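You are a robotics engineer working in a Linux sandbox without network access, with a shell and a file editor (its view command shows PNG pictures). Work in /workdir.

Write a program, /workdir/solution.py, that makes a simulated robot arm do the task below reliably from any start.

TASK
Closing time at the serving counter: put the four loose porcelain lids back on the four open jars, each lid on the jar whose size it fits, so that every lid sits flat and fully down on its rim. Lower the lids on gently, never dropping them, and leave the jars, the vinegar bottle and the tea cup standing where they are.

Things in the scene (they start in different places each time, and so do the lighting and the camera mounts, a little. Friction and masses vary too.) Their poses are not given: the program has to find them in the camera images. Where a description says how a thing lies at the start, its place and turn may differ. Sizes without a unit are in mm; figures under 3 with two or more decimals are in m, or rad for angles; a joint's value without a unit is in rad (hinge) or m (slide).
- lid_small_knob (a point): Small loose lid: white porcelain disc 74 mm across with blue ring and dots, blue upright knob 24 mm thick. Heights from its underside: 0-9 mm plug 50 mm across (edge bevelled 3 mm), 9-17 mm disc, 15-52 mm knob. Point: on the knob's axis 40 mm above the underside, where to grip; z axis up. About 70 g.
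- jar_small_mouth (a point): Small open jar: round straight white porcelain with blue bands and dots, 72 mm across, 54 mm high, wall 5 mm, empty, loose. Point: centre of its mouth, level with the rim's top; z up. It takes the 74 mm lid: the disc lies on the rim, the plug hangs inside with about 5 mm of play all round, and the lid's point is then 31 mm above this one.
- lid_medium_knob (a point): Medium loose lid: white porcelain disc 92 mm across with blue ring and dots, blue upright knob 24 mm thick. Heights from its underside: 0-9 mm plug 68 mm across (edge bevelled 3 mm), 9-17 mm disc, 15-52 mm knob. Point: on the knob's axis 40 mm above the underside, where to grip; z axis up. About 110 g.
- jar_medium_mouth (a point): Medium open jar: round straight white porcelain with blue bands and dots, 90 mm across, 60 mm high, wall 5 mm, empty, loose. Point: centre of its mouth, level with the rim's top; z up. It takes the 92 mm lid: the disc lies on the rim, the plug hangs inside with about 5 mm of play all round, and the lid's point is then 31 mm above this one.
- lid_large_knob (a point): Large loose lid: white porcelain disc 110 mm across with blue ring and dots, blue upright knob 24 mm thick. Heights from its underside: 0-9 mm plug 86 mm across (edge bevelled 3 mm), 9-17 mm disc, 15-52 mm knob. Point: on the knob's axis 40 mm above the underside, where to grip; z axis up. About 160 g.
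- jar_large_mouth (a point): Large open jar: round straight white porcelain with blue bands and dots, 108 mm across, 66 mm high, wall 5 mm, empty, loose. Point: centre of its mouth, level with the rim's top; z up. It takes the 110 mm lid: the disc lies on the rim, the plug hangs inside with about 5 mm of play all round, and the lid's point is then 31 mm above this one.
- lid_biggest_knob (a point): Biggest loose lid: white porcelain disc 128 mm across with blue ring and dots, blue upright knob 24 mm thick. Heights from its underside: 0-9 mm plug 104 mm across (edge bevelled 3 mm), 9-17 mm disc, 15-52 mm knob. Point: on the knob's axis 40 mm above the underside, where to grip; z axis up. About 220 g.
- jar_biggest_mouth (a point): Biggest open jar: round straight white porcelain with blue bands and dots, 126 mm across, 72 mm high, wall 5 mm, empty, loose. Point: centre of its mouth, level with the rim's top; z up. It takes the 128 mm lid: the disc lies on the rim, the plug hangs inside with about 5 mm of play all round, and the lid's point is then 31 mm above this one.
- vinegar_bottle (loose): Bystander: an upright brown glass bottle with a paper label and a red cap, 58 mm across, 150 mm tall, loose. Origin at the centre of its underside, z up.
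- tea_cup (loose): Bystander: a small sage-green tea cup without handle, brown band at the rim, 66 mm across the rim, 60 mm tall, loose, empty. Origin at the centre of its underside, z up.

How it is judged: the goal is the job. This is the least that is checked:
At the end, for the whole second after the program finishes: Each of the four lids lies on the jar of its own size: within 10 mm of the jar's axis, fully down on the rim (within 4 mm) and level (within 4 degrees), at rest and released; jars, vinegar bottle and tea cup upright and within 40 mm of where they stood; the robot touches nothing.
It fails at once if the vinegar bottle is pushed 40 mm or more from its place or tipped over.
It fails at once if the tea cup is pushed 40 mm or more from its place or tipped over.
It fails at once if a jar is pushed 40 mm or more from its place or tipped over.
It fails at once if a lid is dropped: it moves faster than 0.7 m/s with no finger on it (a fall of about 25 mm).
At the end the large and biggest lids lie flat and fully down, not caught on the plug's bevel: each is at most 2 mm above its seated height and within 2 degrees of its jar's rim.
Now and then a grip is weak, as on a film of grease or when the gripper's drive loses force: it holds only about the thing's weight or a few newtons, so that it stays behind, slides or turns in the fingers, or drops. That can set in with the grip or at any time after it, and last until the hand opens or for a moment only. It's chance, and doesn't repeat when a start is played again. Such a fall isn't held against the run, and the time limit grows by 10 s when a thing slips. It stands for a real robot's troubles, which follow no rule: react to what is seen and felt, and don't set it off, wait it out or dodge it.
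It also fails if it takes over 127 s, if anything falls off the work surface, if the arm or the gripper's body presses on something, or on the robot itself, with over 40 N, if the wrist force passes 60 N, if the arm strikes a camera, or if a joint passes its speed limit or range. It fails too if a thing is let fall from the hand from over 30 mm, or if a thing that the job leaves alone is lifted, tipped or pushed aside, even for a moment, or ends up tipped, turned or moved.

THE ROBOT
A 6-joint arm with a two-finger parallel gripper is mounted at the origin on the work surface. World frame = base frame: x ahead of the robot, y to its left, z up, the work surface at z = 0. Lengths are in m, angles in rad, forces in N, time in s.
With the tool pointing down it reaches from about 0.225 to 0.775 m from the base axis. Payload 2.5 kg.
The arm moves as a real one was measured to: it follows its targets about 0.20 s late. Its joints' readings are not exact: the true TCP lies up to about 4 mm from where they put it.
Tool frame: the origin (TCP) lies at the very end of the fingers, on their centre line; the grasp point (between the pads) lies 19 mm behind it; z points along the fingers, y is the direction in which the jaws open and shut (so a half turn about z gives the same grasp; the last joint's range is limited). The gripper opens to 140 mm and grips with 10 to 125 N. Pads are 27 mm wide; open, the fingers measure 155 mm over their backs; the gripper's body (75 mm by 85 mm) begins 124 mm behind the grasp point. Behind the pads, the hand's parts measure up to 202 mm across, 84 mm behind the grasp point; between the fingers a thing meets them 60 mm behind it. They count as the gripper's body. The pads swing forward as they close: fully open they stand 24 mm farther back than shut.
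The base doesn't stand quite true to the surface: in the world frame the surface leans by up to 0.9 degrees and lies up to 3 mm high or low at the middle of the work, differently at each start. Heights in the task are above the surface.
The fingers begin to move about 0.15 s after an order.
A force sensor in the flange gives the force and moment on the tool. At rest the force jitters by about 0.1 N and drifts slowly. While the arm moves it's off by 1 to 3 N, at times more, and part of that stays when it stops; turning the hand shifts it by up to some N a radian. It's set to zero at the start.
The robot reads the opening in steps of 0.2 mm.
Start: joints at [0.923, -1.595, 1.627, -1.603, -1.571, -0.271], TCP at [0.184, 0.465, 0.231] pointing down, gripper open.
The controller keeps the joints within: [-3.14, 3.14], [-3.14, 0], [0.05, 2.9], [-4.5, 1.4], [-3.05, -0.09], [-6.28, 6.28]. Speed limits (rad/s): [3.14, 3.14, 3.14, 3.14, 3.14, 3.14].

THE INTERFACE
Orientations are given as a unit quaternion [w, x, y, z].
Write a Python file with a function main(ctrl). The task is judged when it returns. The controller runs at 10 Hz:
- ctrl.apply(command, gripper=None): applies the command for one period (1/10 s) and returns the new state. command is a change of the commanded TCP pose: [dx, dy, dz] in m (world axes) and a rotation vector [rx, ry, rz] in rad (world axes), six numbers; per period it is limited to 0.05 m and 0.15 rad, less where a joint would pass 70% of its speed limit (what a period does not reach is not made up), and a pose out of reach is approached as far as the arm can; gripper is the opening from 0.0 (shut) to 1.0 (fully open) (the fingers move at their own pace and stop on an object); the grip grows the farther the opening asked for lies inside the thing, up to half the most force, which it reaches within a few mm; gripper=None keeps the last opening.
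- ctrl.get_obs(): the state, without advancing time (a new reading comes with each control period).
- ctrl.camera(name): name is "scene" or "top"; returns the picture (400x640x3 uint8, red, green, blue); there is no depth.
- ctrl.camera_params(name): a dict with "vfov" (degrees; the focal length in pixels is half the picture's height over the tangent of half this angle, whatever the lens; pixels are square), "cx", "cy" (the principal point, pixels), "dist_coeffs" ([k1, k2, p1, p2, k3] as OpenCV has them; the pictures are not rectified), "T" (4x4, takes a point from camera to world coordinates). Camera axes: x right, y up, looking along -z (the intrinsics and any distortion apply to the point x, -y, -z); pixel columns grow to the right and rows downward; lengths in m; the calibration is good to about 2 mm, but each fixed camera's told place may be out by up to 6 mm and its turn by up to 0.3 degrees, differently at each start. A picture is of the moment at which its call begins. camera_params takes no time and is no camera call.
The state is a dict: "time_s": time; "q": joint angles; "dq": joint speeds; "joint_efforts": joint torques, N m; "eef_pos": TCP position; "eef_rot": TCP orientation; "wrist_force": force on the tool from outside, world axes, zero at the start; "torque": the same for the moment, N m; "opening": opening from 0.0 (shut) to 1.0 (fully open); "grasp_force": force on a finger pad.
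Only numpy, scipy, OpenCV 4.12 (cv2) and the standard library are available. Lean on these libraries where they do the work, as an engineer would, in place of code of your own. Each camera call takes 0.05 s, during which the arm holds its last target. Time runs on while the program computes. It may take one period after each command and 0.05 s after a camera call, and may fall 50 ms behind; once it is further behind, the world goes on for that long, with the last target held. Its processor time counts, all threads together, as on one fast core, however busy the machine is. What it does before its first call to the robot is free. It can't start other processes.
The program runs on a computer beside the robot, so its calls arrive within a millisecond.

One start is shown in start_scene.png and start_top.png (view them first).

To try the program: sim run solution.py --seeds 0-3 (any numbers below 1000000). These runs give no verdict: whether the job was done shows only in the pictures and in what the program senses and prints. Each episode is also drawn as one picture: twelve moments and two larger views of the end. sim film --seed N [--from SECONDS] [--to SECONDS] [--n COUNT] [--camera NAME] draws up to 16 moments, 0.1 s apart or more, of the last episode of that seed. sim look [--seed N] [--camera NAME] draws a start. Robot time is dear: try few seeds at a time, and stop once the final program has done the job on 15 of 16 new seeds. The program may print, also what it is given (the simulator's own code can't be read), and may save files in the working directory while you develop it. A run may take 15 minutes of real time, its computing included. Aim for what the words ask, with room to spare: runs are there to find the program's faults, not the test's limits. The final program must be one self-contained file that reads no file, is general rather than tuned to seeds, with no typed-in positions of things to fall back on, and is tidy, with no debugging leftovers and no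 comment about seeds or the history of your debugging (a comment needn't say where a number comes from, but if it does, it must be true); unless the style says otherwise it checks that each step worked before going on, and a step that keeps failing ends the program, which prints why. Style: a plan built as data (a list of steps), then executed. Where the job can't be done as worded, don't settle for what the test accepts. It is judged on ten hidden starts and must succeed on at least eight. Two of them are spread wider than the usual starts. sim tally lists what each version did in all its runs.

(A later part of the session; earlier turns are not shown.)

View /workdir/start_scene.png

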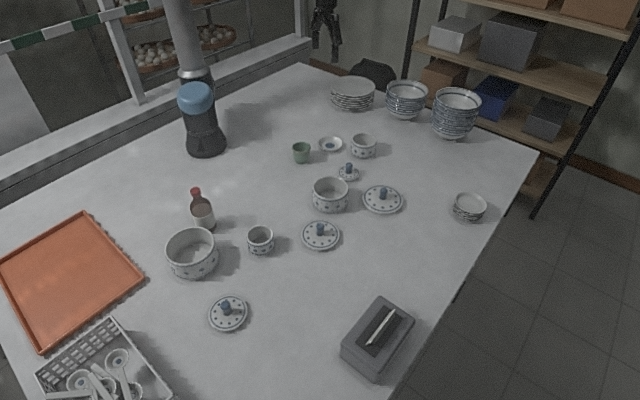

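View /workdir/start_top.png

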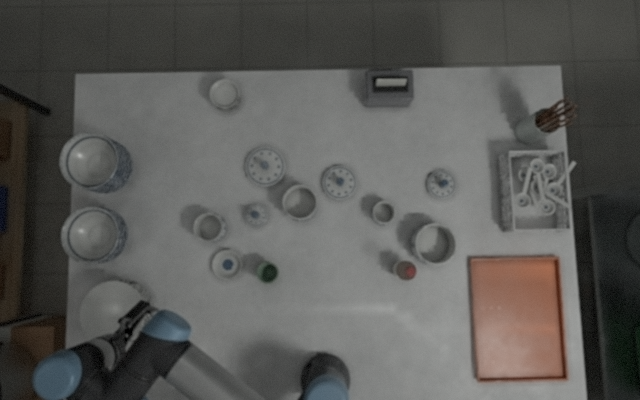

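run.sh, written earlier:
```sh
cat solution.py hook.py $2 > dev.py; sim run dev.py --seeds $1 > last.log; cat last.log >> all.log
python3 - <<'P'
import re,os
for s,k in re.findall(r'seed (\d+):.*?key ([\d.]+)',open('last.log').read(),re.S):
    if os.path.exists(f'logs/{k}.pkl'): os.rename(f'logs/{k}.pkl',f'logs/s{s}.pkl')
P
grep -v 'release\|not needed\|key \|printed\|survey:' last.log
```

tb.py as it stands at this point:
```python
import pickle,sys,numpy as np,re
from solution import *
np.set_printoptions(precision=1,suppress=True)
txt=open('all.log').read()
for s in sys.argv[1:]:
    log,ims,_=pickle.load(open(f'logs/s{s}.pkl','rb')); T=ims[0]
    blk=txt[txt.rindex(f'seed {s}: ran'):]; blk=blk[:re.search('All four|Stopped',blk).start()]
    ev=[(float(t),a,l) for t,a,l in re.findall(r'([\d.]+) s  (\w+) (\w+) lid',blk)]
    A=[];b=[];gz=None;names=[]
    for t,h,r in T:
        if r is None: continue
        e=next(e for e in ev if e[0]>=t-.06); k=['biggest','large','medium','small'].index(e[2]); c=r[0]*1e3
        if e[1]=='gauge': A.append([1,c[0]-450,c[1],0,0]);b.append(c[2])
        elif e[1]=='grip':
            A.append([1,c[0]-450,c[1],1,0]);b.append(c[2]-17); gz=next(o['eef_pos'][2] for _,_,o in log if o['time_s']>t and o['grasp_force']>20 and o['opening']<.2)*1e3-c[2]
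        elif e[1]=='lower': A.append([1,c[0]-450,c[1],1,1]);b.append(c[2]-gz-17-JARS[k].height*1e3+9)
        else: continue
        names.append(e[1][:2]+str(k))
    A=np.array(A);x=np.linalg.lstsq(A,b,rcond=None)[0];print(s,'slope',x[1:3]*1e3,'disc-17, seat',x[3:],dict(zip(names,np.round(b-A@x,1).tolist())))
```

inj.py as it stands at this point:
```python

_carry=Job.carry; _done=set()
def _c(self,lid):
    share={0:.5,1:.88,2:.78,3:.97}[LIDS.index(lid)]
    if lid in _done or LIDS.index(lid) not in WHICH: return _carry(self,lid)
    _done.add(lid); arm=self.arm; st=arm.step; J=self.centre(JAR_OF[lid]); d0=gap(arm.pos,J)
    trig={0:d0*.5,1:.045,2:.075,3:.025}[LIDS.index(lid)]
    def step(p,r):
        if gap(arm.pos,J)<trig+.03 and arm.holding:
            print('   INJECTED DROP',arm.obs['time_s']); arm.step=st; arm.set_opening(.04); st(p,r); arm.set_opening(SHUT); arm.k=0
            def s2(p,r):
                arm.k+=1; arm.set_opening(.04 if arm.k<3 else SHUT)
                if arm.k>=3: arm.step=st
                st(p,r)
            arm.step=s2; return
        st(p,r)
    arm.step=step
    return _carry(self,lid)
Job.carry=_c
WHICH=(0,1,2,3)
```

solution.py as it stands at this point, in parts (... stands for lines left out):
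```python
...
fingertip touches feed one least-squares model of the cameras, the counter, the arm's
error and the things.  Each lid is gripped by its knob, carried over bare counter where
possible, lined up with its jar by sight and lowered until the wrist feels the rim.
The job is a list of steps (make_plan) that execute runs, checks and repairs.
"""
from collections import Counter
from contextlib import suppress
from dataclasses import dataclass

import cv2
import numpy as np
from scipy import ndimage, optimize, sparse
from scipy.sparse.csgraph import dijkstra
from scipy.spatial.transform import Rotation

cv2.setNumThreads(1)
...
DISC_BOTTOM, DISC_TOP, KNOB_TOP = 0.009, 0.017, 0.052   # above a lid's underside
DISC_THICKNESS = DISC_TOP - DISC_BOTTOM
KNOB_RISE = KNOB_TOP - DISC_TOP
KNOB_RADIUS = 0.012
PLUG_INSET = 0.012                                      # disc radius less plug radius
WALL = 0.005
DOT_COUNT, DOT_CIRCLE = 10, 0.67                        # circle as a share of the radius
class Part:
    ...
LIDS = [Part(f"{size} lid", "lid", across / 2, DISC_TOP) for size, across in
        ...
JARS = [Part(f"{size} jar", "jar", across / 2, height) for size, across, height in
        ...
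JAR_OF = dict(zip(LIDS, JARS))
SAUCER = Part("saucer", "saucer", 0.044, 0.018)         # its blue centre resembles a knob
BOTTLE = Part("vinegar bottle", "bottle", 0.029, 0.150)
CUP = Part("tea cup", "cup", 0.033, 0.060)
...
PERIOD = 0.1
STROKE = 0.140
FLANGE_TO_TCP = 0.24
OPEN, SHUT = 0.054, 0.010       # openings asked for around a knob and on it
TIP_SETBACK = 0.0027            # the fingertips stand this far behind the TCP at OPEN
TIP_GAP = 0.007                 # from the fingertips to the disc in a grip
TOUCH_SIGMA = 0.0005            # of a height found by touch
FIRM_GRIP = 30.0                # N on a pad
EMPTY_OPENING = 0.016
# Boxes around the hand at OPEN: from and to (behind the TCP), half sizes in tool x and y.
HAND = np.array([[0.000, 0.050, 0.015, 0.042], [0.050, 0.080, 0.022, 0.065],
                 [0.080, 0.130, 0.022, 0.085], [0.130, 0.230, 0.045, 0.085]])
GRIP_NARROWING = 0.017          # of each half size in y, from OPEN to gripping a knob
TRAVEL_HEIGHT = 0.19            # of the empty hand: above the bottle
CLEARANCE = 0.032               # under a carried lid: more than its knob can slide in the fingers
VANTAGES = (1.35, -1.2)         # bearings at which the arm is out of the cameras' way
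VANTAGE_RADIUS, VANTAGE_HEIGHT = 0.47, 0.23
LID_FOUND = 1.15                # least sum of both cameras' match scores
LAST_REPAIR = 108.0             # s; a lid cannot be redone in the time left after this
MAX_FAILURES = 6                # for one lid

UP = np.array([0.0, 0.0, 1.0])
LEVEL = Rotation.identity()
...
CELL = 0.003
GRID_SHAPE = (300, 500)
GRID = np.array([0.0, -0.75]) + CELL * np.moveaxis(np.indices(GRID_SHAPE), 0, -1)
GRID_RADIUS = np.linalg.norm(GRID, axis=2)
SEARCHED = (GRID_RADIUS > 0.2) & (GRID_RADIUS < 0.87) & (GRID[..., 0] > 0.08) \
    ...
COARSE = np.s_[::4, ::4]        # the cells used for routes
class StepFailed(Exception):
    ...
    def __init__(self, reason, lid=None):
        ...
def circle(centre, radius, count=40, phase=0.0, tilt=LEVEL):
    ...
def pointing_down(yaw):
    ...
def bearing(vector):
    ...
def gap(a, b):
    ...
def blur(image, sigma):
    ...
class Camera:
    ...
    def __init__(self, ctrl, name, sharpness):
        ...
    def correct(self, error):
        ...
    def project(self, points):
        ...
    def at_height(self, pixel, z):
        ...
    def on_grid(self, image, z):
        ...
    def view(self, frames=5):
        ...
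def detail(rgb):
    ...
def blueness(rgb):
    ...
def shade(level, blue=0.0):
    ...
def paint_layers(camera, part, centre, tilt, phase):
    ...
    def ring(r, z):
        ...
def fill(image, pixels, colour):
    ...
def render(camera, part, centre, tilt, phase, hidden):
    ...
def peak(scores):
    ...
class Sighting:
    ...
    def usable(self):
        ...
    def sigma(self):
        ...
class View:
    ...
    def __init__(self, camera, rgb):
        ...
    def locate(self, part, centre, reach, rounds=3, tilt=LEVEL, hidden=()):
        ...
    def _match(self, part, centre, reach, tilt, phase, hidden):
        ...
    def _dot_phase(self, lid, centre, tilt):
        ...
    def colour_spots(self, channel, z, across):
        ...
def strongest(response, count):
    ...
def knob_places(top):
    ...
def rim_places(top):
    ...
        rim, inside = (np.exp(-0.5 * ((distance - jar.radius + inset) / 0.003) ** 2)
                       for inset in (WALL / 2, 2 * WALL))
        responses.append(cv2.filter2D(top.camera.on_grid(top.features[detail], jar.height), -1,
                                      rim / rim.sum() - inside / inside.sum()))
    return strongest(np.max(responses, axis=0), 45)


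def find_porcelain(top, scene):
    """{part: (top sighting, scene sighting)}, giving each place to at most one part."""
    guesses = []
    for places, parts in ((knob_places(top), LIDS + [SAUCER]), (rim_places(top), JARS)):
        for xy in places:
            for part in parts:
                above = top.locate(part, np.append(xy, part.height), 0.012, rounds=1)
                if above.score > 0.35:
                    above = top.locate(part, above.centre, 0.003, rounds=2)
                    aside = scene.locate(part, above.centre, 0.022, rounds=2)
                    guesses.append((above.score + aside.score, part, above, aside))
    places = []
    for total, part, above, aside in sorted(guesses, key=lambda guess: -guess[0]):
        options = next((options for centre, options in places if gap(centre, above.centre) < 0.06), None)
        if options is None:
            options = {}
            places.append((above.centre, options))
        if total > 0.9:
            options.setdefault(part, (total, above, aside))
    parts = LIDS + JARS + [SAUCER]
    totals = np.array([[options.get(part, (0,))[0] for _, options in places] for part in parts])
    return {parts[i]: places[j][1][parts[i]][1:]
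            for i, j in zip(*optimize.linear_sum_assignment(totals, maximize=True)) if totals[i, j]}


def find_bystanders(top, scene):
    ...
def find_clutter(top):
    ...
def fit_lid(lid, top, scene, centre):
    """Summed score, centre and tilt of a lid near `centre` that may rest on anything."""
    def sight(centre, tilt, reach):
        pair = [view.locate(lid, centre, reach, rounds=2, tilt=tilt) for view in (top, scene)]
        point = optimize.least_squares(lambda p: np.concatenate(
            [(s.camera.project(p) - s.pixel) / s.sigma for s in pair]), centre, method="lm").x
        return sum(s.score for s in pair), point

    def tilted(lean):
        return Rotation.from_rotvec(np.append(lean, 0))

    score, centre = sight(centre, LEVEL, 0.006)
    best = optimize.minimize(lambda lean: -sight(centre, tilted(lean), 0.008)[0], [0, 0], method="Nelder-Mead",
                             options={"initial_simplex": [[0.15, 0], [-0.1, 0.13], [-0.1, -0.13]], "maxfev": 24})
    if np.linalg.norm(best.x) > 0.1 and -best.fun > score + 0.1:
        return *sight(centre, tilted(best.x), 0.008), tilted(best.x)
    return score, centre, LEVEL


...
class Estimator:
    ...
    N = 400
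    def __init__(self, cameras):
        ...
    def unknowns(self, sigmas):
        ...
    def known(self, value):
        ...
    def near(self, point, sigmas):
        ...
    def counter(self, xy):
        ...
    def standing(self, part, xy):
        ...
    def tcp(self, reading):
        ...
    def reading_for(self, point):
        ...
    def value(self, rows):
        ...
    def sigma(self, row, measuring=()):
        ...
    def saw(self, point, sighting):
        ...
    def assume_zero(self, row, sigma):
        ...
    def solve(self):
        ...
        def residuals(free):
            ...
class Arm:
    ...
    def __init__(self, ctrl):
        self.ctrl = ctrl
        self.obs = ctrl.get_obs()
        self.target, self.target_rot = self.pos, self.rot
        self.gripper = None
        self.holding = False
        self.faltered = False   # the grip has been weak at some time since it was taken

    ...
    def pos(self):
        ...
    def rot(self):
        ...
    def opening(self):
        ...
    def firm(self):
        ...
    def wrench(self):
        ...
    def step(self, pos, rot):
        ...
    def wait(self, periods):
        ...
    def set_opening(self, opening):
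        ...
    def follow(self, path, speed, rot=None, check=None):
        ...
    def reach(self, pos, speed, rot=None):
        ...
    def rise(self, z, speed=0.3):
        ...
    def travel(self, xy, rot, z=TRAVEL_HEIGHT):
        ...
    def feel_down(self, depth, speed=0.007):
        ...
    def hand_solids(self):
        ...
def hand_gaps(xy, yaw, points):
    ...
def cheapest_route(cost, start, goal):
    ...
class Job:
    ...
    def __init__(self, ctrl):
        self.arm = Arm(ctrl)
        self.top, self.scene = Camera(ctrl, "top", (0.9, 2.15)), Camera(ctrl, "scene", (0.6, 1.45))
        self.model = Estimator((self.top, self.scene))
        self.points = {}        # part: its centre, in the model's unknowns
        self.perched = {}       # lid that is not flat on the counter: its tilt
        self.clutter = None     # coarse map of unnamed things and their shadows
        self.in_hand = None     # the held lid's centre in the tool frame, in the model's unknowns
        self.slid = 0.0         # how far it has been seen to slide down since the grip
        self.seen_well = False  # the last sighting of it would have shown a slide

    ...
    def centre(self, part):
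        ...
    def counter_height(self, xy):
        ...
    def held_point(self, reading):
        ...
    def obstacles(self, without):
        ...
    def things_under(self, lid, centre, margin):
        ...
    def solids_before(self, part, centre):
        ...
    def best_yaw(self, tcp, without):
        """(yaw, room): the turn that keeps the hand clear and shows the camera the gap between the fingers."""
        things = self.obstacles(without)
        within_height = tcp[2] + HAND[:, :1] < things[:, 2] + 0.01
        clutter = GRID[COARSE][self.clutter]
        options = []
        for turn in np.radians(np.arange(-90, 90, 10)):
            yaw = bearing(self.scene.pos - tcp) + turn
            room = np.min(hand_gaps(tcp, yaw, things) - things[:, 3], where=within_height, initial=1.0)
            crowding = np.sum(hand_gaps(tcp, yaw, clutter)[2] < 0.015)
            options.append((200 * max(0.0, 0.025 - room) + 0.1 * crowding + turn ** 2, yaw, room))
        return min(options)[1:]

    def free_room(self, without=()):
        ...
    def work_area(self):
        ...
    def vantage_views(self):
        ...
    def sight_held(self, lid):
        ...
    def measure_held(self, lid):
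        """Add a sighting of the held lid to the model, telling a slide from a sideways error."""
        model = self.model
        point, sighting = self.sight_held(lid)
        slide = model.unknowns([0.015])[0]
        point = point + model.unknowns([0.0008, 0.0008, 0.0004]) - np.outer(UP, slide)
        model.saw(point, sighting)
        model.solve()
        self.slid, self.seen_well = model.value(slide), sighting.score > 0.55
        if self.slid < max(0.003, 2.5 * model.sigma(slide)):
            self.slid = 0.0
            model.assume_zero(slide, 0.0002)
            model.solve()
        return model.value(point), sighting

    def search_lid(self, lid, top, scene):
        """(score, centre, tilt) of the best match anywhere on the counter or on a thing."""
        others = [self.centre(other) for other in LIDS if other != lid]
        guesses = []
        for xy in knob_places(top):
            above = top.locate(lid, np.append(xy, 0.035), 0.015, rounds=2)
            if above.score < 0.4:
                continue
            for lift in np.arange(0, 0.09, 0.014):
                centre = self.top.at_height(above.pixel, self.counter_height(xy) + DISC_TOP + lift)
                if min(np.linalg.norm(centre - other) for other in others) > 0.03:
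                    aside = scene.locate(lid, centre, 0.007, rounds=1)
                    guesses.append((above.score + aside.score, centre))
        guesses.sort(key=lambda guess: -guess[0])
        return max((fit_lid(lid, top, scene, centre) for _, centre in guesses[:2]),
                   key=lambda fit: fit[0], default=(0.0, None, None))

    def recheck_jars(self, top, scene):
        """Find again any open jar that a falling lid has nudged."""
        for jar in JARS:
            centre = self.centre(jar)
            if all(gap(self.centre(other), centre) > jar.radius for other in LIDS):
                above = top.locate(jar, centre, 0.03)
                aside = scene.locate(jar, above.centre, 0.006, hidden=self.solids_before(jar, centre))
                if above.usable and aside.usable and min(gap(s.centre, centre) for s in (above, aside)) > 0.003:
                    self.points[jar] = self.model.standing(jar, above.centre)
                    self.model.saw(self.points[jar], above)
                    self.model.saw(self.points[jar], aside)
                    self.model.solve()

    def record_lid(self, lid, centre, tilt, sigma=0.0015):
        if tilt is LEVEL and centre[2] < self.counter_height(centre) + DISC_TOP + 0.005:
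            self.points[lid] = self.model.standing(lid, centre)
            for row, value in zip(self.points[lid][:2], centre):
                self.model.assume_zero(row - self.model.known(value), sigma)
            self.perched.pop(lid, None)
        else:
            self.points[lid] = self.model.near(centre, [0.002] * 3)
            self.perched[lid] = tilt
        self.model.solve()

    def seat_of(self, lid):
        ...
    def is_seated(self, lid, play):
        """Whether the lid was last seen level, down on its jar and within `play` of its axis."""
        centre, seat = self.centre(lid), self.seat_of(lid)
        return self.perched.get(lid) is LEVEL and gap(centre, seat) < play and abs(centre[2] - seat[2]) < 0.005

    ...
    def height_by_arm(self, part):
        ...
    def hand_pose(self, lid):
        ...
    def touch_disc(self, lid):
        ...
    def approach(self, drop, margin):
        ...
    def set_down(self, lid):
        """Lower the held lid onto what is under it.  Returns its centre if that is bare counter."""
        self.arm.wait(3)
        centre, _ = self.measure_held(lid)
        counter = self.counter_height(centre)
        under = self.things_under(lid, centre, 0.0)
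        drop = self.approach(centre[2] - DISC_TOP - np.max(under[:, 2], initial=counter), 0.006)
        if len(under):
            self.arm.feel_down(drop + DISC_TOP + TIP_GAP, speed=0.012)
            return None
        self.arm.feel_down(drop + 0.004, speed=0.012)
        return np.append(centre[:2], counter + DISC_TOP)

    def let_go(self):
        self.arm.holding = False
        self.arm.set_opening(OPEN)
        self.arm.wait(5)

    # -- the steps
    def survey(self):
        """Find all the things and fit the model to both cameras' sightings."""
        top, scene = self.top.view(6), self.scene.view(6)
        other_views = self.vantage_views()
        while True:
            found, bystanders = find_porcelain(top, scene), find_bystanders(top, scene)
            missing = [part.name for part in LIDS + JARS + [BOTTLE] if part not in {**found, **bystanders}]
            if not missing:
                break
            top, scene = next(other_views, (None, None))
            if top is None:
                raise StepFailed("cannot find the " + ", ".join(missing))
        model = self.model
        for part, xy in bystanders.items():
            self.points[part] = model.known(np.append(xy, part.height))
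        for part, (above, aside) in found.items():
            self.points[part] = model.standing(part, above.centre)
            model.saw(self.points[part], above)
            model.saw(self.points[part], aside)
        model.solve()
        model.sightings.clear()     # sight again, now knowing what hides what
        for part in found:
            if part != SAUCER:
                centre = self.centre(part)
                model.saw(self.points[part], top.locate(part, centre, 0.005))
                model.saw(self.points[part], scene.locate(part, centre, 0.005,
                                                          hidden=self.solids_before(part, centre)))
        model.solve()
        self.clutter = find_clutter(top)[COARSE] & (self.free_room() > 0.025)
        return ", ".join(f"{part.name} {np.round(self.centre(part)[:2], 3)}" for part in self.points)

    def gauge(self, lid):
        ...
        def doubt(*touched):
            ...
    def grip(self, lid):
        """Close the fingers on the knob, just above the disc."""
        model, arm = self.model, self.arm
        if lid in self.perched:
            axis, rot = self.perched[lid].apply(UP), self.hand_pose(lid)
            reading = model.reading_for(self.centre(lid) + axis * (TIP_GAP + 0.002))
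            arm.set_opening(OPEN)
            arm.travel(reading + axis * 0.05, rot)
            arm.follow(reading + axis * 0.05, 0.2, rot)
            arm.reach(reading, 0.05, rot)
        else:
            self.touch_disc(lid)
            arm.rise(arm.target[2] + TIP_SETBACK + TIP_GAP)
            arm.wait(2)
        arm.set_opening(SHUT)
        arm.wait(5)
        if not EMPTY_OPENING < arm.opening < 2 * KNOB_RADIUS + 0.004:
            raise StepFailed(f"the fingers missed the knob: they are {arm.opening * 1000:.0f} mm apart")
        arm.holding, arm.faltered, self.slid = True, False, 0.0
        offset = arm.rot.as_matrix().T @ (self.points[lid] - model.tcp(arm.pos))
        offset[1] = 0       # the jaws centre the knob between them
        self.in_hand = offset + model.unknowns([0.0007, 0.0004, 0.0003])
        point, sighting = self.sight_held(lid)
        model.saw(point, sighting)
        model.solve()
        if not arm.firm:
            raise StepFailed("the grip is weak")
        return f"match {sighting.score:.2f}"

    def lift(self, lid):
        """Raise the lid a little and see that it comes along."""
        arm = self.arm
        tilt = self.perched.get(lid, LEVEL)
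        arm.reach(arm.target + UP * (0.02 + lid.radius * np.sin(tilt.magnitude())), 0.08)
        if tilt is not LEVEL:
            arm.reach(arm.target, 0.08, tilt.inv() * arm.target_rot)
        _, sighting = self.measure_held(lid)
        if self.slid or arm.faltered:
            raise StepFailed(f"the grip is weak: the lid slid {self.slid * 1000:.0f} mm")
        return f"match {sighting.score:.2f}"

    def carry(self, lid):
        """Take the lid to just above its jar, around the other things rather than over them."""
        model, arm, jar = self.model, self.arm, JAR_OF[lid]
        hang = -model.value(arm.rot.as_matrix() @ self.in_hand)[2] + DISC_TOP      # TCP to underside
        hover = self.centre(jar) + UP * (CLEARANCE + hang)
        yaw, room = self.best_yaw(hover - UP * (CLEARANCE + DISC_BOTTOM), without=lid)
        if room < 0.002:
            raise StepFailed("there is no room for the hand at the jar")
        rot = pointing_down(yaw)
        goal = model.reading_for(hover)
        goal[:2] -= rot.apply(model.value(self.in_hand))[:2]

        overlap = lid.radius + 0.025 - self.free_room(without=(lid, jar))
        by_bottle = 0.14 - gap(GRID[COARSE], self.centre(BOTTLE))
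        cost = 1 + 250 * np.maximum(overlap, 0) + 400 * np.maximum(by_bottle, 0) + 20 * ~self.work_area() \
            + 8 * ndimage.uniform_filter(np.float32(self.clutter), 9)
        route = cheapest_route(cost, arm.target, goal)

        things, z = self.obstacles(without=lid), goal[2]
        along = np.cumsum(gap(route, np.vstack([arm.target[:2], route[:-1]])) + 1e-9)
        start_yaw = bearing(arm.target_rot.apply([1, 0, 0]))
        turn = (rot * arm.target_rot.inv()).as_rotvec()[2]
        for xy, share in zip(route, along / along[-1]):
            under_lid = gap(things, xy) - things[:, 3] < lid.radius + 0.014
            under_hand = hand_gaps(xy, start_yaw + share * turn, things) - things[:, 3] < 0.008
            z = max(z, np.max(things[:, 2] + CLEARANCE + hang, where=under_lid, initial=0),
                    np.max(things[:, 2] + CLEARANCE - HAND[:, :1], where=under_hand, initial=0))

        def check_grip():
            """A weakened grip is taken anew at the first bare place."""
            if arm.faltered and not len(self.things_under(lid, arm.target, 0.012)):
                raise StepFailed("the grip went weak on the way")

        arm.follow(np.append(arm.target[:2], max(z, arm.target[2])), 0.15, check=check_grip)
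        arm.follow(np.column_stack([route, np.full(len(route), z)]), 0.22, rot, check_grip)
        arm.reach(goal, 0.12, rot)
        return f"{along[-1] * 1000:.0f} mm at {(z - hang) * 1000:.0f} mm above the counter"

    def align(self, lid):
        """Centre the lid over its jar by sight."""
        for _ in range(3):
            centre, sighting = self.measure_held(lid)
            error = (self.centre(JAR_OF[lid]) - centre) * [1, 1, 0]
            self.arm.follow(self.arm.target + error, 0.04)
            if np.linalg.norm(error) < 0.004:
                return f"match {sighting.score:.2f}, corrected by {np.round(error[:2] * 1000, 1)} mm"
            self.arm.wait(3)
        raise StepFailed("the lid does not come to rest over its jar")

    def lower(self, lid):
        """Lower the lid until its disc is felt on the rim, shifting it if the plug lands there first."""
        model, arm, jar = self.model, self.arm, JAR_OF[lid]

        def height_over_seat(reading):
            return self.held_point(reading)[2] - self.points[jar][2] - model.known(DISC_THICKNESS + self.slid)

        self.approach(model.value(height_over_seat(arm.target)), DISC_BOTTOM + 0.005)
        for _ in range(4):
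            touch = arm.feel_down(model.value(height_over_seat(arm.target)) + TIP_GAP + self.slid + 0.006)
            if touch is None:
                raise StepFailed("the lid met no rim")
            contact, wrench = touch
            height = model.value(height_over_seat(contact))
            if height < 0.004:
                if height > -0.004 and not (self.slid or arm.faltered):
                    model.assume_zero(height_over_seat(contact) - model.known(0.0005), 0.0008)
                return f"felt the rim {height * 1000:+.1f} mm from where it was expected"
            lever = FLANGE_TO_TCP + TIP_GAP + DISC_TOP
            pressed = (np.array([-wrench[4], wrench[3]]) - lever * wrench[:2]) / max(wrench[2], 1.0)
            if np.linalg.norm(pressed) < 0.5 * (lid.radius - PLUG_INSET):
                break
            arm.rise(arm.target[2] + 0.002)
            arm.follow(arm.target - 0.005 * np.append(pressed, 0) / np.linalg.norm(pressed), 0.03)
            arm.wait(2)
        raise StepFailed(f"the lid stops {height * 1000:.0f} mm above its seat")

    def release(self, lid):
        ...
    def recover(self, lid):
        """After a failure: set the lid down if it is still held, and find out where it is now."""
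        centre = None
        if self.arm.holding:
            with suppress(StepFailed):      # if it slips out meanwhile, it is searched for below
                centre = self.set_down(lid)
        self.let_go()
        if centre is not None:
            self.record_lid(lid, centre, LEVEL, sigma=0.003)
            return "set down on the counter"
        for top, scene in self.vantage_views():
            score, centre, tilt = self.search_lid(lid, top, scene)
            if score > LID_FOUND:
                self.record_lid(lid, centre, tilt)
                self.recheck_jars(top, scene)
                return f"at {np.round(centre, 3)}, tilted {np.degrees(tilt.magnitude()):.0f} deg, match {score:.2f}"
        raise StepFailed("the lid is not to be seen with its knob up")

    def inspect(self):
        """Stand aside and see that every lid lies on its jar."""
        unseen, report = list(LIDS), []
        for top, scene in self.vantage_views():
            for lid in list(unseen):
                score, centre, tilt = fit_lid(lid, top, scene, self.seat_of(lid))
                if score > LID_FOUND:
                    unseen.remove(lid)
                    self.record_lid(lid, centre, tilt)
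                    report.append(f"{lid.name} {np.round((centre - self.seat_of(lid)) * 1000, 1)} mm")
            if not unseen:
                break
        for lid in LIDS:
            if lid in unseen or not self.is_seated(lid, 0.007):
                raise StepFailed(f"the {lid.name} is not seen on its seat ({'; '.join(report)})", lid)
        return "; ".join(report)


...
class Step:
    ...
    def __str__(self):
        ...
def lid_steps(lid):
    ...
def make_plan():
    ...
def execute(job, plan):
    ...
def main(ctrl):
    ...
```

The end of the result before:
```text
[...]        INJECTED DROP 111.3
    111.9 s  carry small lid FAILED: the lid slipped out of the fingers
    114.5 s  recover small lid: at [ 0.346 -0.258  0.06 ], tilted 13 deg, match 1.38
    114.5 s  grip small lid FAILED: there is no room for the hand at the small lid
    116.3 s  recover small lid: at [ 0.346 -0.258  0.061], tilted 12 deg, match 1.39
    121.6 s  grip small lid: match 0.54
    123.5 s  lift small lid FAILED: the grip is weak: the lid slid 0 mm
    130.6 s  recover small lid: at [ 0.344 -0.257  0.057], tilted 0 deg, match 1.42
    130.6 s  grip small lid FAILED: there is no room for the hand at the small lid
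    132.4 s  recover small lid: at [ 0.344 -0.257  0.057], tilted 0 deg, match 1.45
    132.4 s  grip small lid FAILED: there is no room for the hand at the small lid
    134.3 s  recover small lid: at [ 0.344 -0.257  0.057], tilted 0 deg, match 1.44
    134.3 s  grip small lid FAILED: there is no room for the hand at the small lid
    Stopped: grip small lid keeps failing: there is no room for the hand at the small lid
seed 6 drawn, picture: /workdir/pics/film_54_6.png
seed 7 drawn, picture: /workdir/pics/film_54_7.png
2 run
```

```bash
cd /workdir; cat > v4.py <<'E'
import pickle,sys,numpy as np,cv2
from solution import *
s=sys.argv[1]; p=np.array(eval(sys.argv[2])); ts=eval(sys.argv[3])
log,ims,P=pickle.load(open(f'logs/s{s}.pkl','rb'))
class C: camera_params=staticmethod(lambda n:P[n])
cols=[]
for t in ts:
    r=[]
    for n in ('top','scene'):
        o,_,im,pos,R=min([i for i in ims[1:] if i[1]==n],key=lambda i:abs(i[0]['time_s']-t)); c=Camera(C,n,(1,1)); q=c.project(p)
        r.append(cv2.resize(np.clip(cv2.getRectSubPix(np.float32(im),(80,80),tuple(q))[...,::-1]*1.4,0,255).astype(np.uint8),(400,400),interpolation=cv2.INTER_CUBIC))
    cols.append(np.vstack(r))
cv2.imwrite('v.png',np.hstack(cols))
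E
python3 v4.py 7 "[.345,-.257,.06]" "[0,114,121.5,130]"; grep survey last.log | tail -1
```

View /workdir/v.png

```text
      0.0 s  survey: vinegar bottle [0.366 0.087], tea cup [0.426 0.297], biggest lid [ 0.63  -0.025], large lid [0.519 0.377], medium lid [0.504 0.12 ], small lid [ 0.41  -0.343], biggest jar [ 0.574 -0.36 ], large jar [ 0.59  -0.171], medium jar [ 0.447 -0.073], small jar [ 0.344 -0.252], saucer [0.601 0.239]
```

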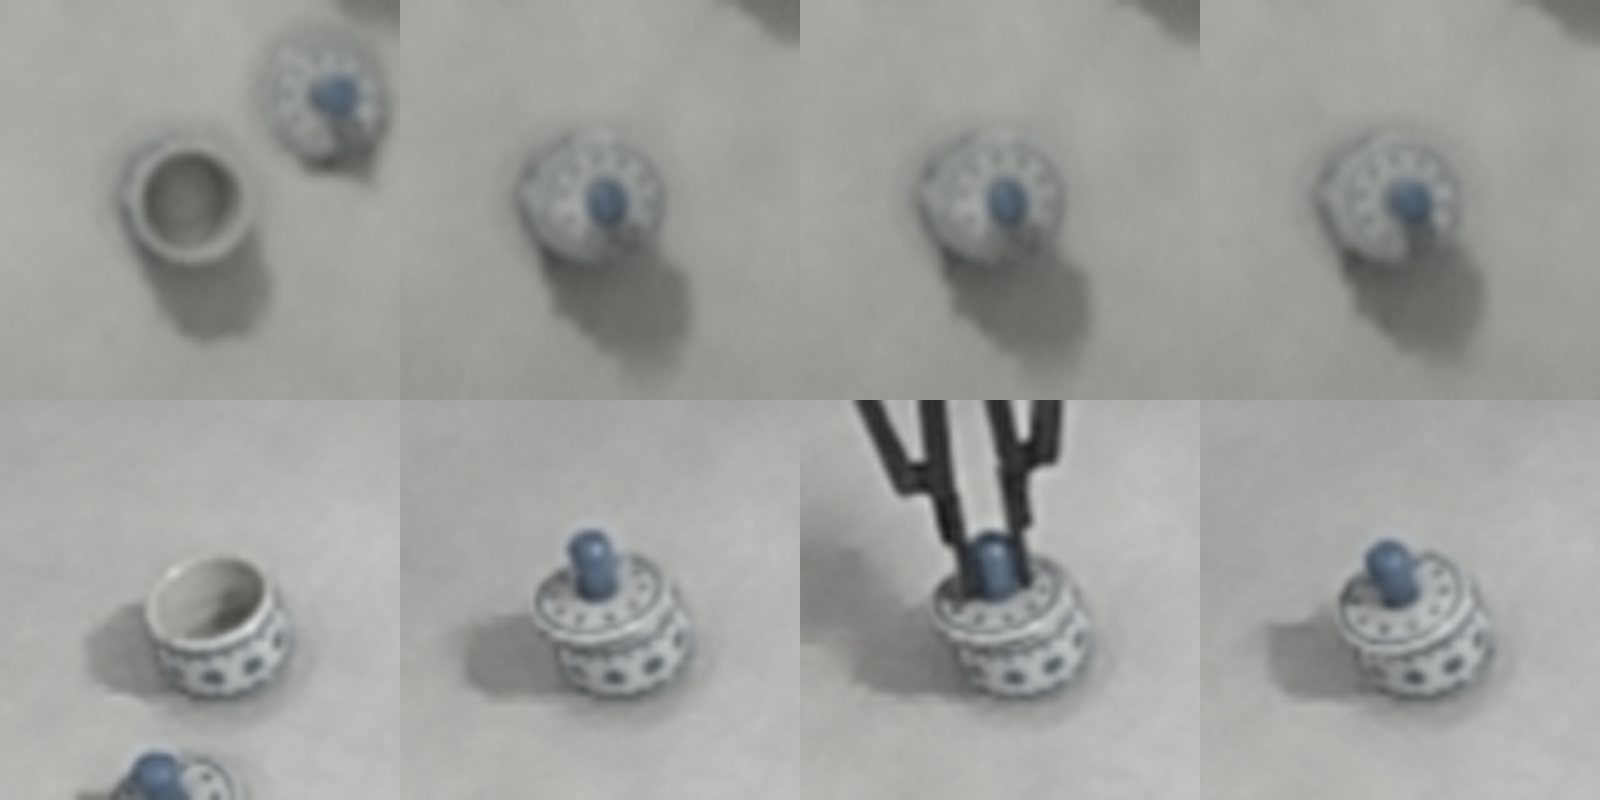

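```bash
cd /workdir; cat > o3.py <<'E'
import pickle,sys,numpy as np,re
from solution import *
np.set_printoptions(precision=1,suppress=True)
txt=open('all.log').read()
for s in range(2,8):
    log,ims,P=pickle.load(open(f'logs/s{s}.pkl','rb')); ims=ims[1:]
    class C:
        camera_params=staticmethod(lambda n:P[n]); get_obs=staticmethod(lambda: ims[0][0])
        camera=staticmethod(lambda n: np.float32(ims[n=='scene'][2]))
    j=Job(C); j.survey()
    blk=txt[txt.rindex(f'seed {s}: ran'):]; blk=blk[:re.search('All four|Stopped',blk).start()]; out=[]
    for t,l in re.findall(r'([\d.]+) s  align (\w+) lid',blk):
        k=['biggest','large','medium','small'].index(l); o,_,im,_,_=[i for i in ims if i[0]['time_s']<=float(t)+.05][-1]
        j.arm.obs=o; c=j.centre(JARS[k]); L=c+UP*(.032+.017)
        hid=j.arm.hand_solids()+j.solids_before(JARS[k],c)+[np.vstack([circle(L,LIDS[k].radius+.004),circle(L-UP*.008,LIDS[k].radius+.004),circle(L-UP*.017,LIDS[k].radius-.008)])]
        r=View(j.scene,np.float32(im)).locate(JARS[k],c,.025,hidden=hid)
        out.append('%.2f %s'%(r.score,(r.centre-c)[:2]*1e3))
        j.points[LIDS[k]]=j.model.known(c+UP*.008)
    print(s,*out,sep='   ')
E
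python3 o3.py
```

```text
2   0.49 [0.5 0.1]   0.61 [-0.1  0.2]   0.62 [ 0.  -0.6]   0.50 [0.1 1.3]
3   0.53 [-0.   1.1]   0.63 [-0.1 -0.7]   0.44 [0.  0.2]   0.54 [0.6 0.1]
4   0.54 [ 1.5 -1. ]   0.51 [ 0.7 -0.6]   0.59 [0.8 0.4]   0.66 [-0.7 -0.5]
5   0.47 [ 0.6 -2.3]   0.50 [ 1.  -0.8]   0.55 [ 0.4 -0.9]   0.55 [ 1.  -0.5]
6   0.54 [1.6 0.5]   0.57 [ 0.6 -0.6]   0.56 [-3.2  0.5]   0.58 [ 1.4 -0.1]
7   0.54 [-0.3 -0.9]   0.60 [-0.3 -0.2]   0.63 [-0.2  0.6]
```

```bash
cd /workdir; python3 - <<'E'
s=open('solution.py').read()
def rep(a,b,n=1):
    global s
    assert s.count(a)>=1,a
    s=s.replace(a,b)
def between(a,b,new):
    global s
    i=s.index(a); j=s.index(b,i); s=s[:i]+new+s[j:]
rep("VANTAGES = (1.35, -1.2) ","VANTAGES = (1.55, -1.25)")
# survey
rep('''def find_porcelain(top, scene):
    """{part: (top sighting, scene sighting)}, giving each place to at most one part."""''','''def find_porcelain(top, scene, taken):
    """{part: (top sighting, scene sighting)}, giving each place not yet `taken` to at most one part."""''')
rep('''        for xy in places:
            for part in parts:
''','''        for xy in places:
            if any(gap(xy, other) < 0.03 for other in taken):
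                continue
            for part in parts:
''')
between("        top, scene = self.top.view(6)","        model = self.model\n        for part, xy in bystanders",'''        for top, scene in self.vantage_views():
            bystanders = find_bystanders(top, scene)
            found = find_porcelain(top, scene, bystanders.values())
            missing = [part.name for part in LIDS + JARS + [BOTTLE] if part not in {**found, **bystanders}]
            if not missing:
                break
        else:
            raise StepFailed("cannot find the " + ", ".join(missing))
''')
rep("self.gripper = None\n","self.gripper = OPEN / STROKE\n")
# tilt search
between('''    best = optimize.minimize(lambda lean''',"    if np.linalg.norm(best.x)",'''    leans = [np.zeros(2)]
    if score < 1.5:
        leans += [lean for angle in (0.3, 0.6) for lean in circle(np.zeros(3), angle, 8)[:, :2]]
    start = min(leans, key=misfit)
    best = optimize.minimize(misfit, start, method="Nelder-Mead", options={
        "initial_simplex": start + circle(np.zeros(3), 0.15, 3)[:, :2], "maxfev": 24})
''')
rep('''        return Rotation.from_rotvec(np.append(lean, 0))
''','''        return Rotation.from_rotvec(np.append(lean, 0))

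    def misfit(lean):
        return -sight(centre, tilted(lean), 0.008 + 0.025 * np.linalg.norm(lean))[0]
''')
rep("return *sight(centre, tilted(best.x), 0.008), tilted(best.x)","return *sight(centre, tilted(best.x), 0.025), tilted(best.x)")
between("        others = [self.centre(other) for other in LIDS if other != lid]","    def record_lid",'''        others = [self.centre(other) for other in LIDS if other != lid]
        guesses = []
        for xy in knob_places(top):
            above = top.locate(lid, np.append(xy, 0.035), 0.015, rounds=2)
            centres = [self.top.at_height(above.pixel, self.counter_height(xy) + DISC_TOP + lift)
                       for lift in np.arange(0, 0.09, 0.014)]
            centres = [c for c in centres if min(np.linalg.norm(c - other) for other in others) > 0.03]
            if above.score > 0.35 and centres:
                scores = [scene.locate(lid, centre, 0.007, rounds=1).score for centre in centres]
                guesses.append((above.score + max(scores), centres[np.argmax(scores)]))
        guesses.sort(key=lambda guess: -guess[0])
        tries = 1 if guesses and guesses[0][0] > 1.5 else 3
        return max((fit_lid(lid, top, scene, centre) for _, centre in guesses[:tries]),
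                   key=lambda fit: fit[0], default=(0.0, None, None))

    def resight_jar(self, lid, held):
        """Follow a jar that has been nudged, by what shows of it under its hovering lid."""
        jar = JAR_OF[lid]
        centre = self.centre(jar)
        outline = np.vstack([circle(held - UP * depth, lid.radius + wider, 16) for depth, wider in
                             ((0, 0.004), (DISC_THICKNESS, 0.004), (DISC_TOP, 0.004 - PLUG_INSET))])
        hidden = [outline] + self.arm.hand_solids() + self.solids_before(jar, centre)
        sighting = self.scene.view(4).locate(jar, centre, 0.025, hidden=hidden)
        if sighting.score > 0.42 and gap(sighting.centre, centre) > 0.003:
            self.points[jar] = self.points[jar] + self.model.known(sighting.centre - centre)

''')
rep("                self.recheck_jars(top, scene)\n","                self.jars_in_doubt = True\n")
rep('''        self.seen_well = False  #''','''        self.jars_in_doubt = False      # a lid has come down uncontrolled and may have nudged one
        self.seen_well = False  #''')
rep('''            centre, sighting = self.measure_held(lid)
            error =''','''            centre, sighting = self.measure_held(lid)
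            if self.jars_in_doubt:
                self.resight_jar(lid, centre)
            error =''')
# clearance
rep('''        things = self.obstacles(without)
        within_height''','''        things = self.obstacles(without)
        things = things[(gap(things, tcp) > things[:, 3]) | (things[:, 2] > tcp[2] + 0.015)]    # not what it rests on
        within_height''')
# weak grips
rep('''    def let_go(self):''','''    def check_grip(self, lid):
        """A grip that has weakened is given up wherever there is bare counter to set the lid on."""
        if (self.arm.faltered or self.slid) and not len(self.things_under(lid, self.arm.target, 0.006)):
            raise StepFailed(f"weak grip: {self.arm.obs['grasp_force']:.0f} N, slid {self.slid * 1000:.0f} mm")

    def let_go(self):''')
rep('''        if not arm.firm:
            raise StepFailed("the grip is weak")
''','''        arm.faltered, self.seen_well = not arm.firm, False
        self.check_grip(lid)
''')
rep("arm.holding, arm.faltered, self.slid = True, False, 0.0","arm.holding, self.slid = True, 0.0")
between("        tilt = self.perched.get(lid, LEVEL)\n        arm.reach(arm.target + UP","        return f\"match {sighting.score:.2f}\"\n\n    def carry",'''        tilt, centre = self.perched.get(lid, LEVEL), self.centre(lid)
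        if tilt is LEVEL:
            arm.reach(arm.target + UP * 0.02, 0.08)
        else:
            lowest = centre[2] - DISC_TOP - lid.radius * np.sin(tilt.magnitude())
            support = np.max(self.things_under(lid, centre, 0.01)[:, 2], initial=lowest)
            arm.rise(arm.target[2] + support - lowest + 0.012, 0.08)
            arm.reach(arm.target, 0.08, tilt.inv() * arm.target_rot)
        _, sighting = self.measure_held(lid)
        self.check_grip(lid)
''')
between("\n        def check_grip():","        arm.reach(goal, 0.12, rot)",'''        check = partial(self.check_grip, lid)
        arm.follow(np.append(arm.target[:2], max(z, arm.target[2])), 0.15, check=check)
        arm.follow(np.column_stack([route, np.full(len(route), z)]), 0.22, rot, check)
''')
rep("from dataclasses import dataclass\n","from dataclasses import dataclass\nfrom functools import partial\n")
between("        drop = self.approach(centre[2]","    def check_grip",'''        support = np.max(under[:, 2], initial=counter)
        drop = self.approach(centre[2] - DISC_TOP - support, 0.006)
        self.arm.feel_down(drop + support - counter + 0.004 + self.slid * self.arm.firm, speed=0.01)
        return None if len(under) else np.append(centre[:2], counter + DISC_TOP)

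''')
rep("gap(centre, seat) < play and abs(centre[2] - seat[2]) < 0.005","gap(centre, seat) < play and -0.01 < centre[2] - seat[2] < 0.004")
rep('''        for _ in range(4):
            touch = arm.feel_down(model''','''        for shifts_left in (2, 1, 0):
            touch = arm.feel_down(model''')
rep("            if np.linalg.norm(pressed) < 0.5 * (lid.radius - PLUG_INSET):\n","            if not shifts_left or arm.faltered or self.slid or np.linalg.norm(pressed) < 0.5 * (lid.radius - PLUG_INSET):\n")
open('solution.py','w').write(s)
E
sed -i 's/trig={0:d0\*.5,1:.045,2:.075,3:.025}/trig={0:.085,1:.068,2:.055,3:.045}/' inj.py
cat > inj2.py <<'E'

_al=Job.align; _seen=set()
def _a(self,lid):
    r=_al(self,lid)
    if lid not in _seen:
        _seen.add(lid); k=LIDS.index(lid); a=k*1.7+.4; d=(.011,.007,.013,.010)[k]
        self.arm.follow(self.arm.target+d*np.array([np.cos(a),np.sin(a),0]),.04); print('   INJECTED ERROR',d,np.round([np.cos(a),np.sin(a)],2))
    return r
Job.align=_a
E
bash run.sh 8-9 inj.py;  bash run.sh 10 inj2.py
```

```text
seed 8: stopped at 127.01 s: out of time (127.01 s, 6.71 s of it while the program computed)
  peaks (forces smoothed over 0.04 s; joint_speed as a share of its limit): {'wrist_N': 13.33, 'joint_speed': 0.39}
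      9.9 s  gauge biggest lid: touched the small lid; the jar's height will be known to 0.7 mm
     16.5 s  grip biggest lid: match 0.93
     17.5 s  lift biggest lid: match 0.93
       INJECTED DROP 22.7833
     23.4 s  carry biggest lid FAILED: the lid slipped out of the fingers
     26.6 s  recover biggest lid: at [0.494 0.245 0.087], tilted 0 deg, match 1.83
     32.2 s  grip biggest lid: match 0.83
     33.2 s  lift biggest lid: match 0.81
     34.7 s  carry biggest lid: 38 mm at 103 mm above the counter
     35.4 s  align biggest lid: match 0.81, corrected by [0.  0.4] mm
     38.7 s  lower biggest lid: felt the rim -0.6 mm from where it was expected
     45.3 s  grip large lid: match 0.76
     46.3 s  lift large lid: match 0.72
       INJECTED DROP 49.5583
     50.2 s  carry large lid FAILED: the lid slipped out of the fingers
     53.6 s  recover large lid: at [0.6   0.022 0.078], tilted 12 deg, match 1.77
     61.1 s  grip large lid: match 0.68
     62.7 s  lift large lid: match 0.80
     64.0 s  carry large lid: 12 mm at 98 mm above the counter
     64.7 s  align large lid: match 0.76, corrected by [-0.1 -0.2] mm
     67.9 s  lower large lid: felt the rim +0.2 mm from where it was expected
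     74.1 s  grip medium lid: match 0.78
     75.1 s  lift medium lid: match 0.76
       INJECTED DROP 77.175
     77.8 s  carry medium lid FAILED: the lid slipped out of the fingers
     81.0 s  recover medium lid: at [ 0.476 -0.056  0.074], tilted 17 deg, match 1.68
     87.8 s  grip medium lid: match 0.68
     89.5 s  lift medium lid: match 0.77
     91.2 s  carry medium lid: 9 mm at 92 mm above the counter
     91.8 s  align medium lid: match 0.77, corrected by [-0.1 -0.9] mm
     94.8 s  lower medium lid: felt the rim +1.7 mm from where it was expected
    101.3 s  grip small lid: match 0.60
    102.3 s  lift small lid: match 0.51
       INJECTED DROP 106.5
    107.1 s  carry small lid FAILED: the lid slipped out of the fingers
    110.2 s  recover small lid: at [ 0.554 -0.22   0.068], tilted 11 deg, match 1.56
    116.6 s  grip small lid: match 0.72
    117.9 s  lift small lid: match 0.69
    119.2 s  carry small lid: 5 mm at 86 mm above the counter
    119.9 s  align small lid: match 0.68, corrected by [0.3 0.1] mm
    125.7 s  lower small lid FAILED: the lid stops 4 mm above its seat
seed 9: stopped at 127.01 s: out of time (127.01 s, 5.17 s of it while the program computed)
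  peaks (forces smoothed over 0.04 s; joint_speed as a share of its limit): {'wrist_N': 16.52, 'joint_speed': 0.41}
     10.3 s  gauge biggest lid: touched the small lid; the jar's height will be known to 1.0 mm
     17.1 s  grip biggest lid: match 0.95
     18.1 s  lift biggest lid: match 0.95
       INJECTED DROP 23.6417
     24.2 s  carry biggest lid FAILED: the lid slipped out of the fingers
     27.1 s  recover biggest lid: at [0.383 0.311 0.088], tilted 0 deg, match 1.68
     32.5 s  grip biggest lid: match 0.72
     33.5 s  lift biggest lid: match 0.74
     35.1 s  carry biggest lid: 41 mm at 103 mm above the counter
     35.8 s  align biggest lid: match 0.71, corrected by [-0.7 -0.4] mm
     39.0 s  lower biggest lid: felt the rim +0.3 mm from where it was expected
     46.6 s  grip large lid: match 0.91
     47.6 s  lift large lid: match 0.92
       INJECTED DROP 50.7667
     51.4 s  carry large lid FAILED: the lid slipped out of the fingers
     55.0 s  recover large lid: at [ 0.686 -0.042  0.081], tilted 0 deg, match 1.63
     61.3 s  grip large lid: match 0.76
     62.3 s  lift large lid: match 0.74
     63.9 s  carry large lid: 41 mm at 97 mm above the counter
     64.6 s  align large lid: match 0.59, corrected by [ 0. -0.] mm
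     67.8 s  lower large lid: felt the rim -0.2 mm from where it was expected
     74.7 s  grip medium lid: match 0.89
     75.7 s  lift medium lid: match 0.87
       INJECTED DROP 78.7333
     79.3 s  carry medium lid FAILED: the lid slipped out of the fingers
     82.9 s  recover medium lid: at [0.529 0.071 0.072], tilted 16 deg, match 1.47
     90.3 s  grip medium lid: match 0.55
     91.8 s  lift medium lid: match 0.67
     93.1 s  carry medium lid: 13 mm at 91 mm above the counter
     93.8 s  align medium lid: match 0.68, corrected by [0.  0.4] mm
     96.7 s  lower medium lid: felt the rim +2.1 mm from where it was expected
    103.1 s  grip small lid: match 0.69
    104.1 s  lift small lid: match 0.54
       INJECTED DROP 109.0167
    109.6 s  carry small lid FAILED: the lid slipped out of the fingers
    112.5 s  recover small lid: at [ 0.483 -0.29   0.07 ], tilted 23 deg, match 1.39
    118.6 s  grip small lid: match 0.60
    120.4 s  lift small lid: match 0.80
    121.7 s  carry small lid: 7 mm at 88 mm above the counter
    122.4 s  align small lid: match 0.81, corrected by [0.2 0. ] mm
    125.3 s  lower small lid: felt the rim +2.1 mm from where it was expected
seed 8 drawn, picture: /workdir/pics/film_56_8.png
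seed 9 drawn, picture: /workdir/pics/film_56_9.png
2 run
seed 10: ran (115.33 s, 5.33 s of it while the program computed)
  peaks (forces smoothed over 0.04 s; joint_speed as a share of its limit): {'wrist_N': 16.18, 'joint_speed': 0.42}
      9.8 s  grip biggest lid: match 0.89
     10.8 s  lift biggest lid: match 0.88
     14.5 s  carry biggest lid: 276 mm at 105 mm above the counter
       INJECTED ERROR 0.011 [0.92 0.39]
     15.3 s  align biggest lid: match 0.88, corrected by [-0.1  1.4] mm
     20.2 s  lower biggest lid: felt the rim -0.8 mm from where it was expected
     27.1 s  grip large lid: match 0.87
     28.2 s  lift large lid FAILED: weak grip: 5 N, slid 19 mm
     30.1 s  recover large lid: set down on the counter
     32.8 s  grip large lid: match 0.86
     33.8 s  lift large lid: match 0.86
     35.2 s  carry large lid FAILED: weak grip: 21 N, slid 0 mm
     41.4 s  recover large lid: set down on the counter
     44.1 s  grip large lid: match 0.87
     45.1 s  lift large lid: match 0.88
     48.2 s  carry large lid: 143 mm at 98 mm above the counter
       INJECTED ERROR 0.007 [-0.5   0.86]
     49.0 s  align large lid: match 0.89, corrected by [-0.4 -0.5] mm
     53.7 s  lower large lid: felt the rim +0.5 mm from where it was expected
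     60.9 s  grip medium lid: match 0.59
     61.9 s  lift medium lid: match 0.62
     65.0 s  carry medium lid: 164 mm at 93 mm above the counter
       INJECTED ERROR 0.013 [-0.79 -0.61]
     66.0 s  align medium lid: match 0.58, corrected by [ 0.1 -0.3] mm
     72.4 s  lower medium lid: felt the rim +0.1 mm from where it was expected
     78.9 s  grip small lid: match 0.55
     79.9 s  lift small lid: match 0.59
     85.3 s  carry small lid: 676 mm at 85 mm above the counter
       INJECTED ERROR 0.01 [ 0.71 -0.71]
     86.2 s  align small lid: match 0.76, corrected by [ 0.4 -0.5] mm
     89.4 s  lower small lid: felt the rim +0.2 mm from where it was expected
     92.8 s  inspect FAILED: the biggest lid is not seen on its seat (biggest lid [ 7.4 -0.   0.3] mm; large lid [-0.5  1.6  1. ] mm; medium lid [ 0.  -6.1  0.2] mm; small lid [ 7.8 -7.6  2.4] mm)
     95.4 s  recover biggest lid: at [0.692 0.057 0.08 ], tilted 0 deg, match 1.81
    101.8 s  grip biggest lid: match 0.86
    102.9 s  lift biggest lid: match 0.88
    104.2 s  carry biggest lid: 8 mm at 105 mm above the counter
    104.9 s  align biggest lid: match 0.88, corrected by [0. 0.] mm
    108.0 s  lower biggest lid: felt the rim +0.4 mm from where it was expected
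    111.9 s  inspect FAILED: the small lid is not seen on its seat (biggest lid [0.2 0.4 0.4] mm; large lid [-0.4  1.7  1.1] mm; medium lid [ 0.1 -6.   0.2] mm; small lid [ 7.8 -7.7  2.5] mm)
    Stopped: no time is left to redo the small lid
seed 10 drawn, picture: /workdir/pics/film_57_10.png
1 run
```

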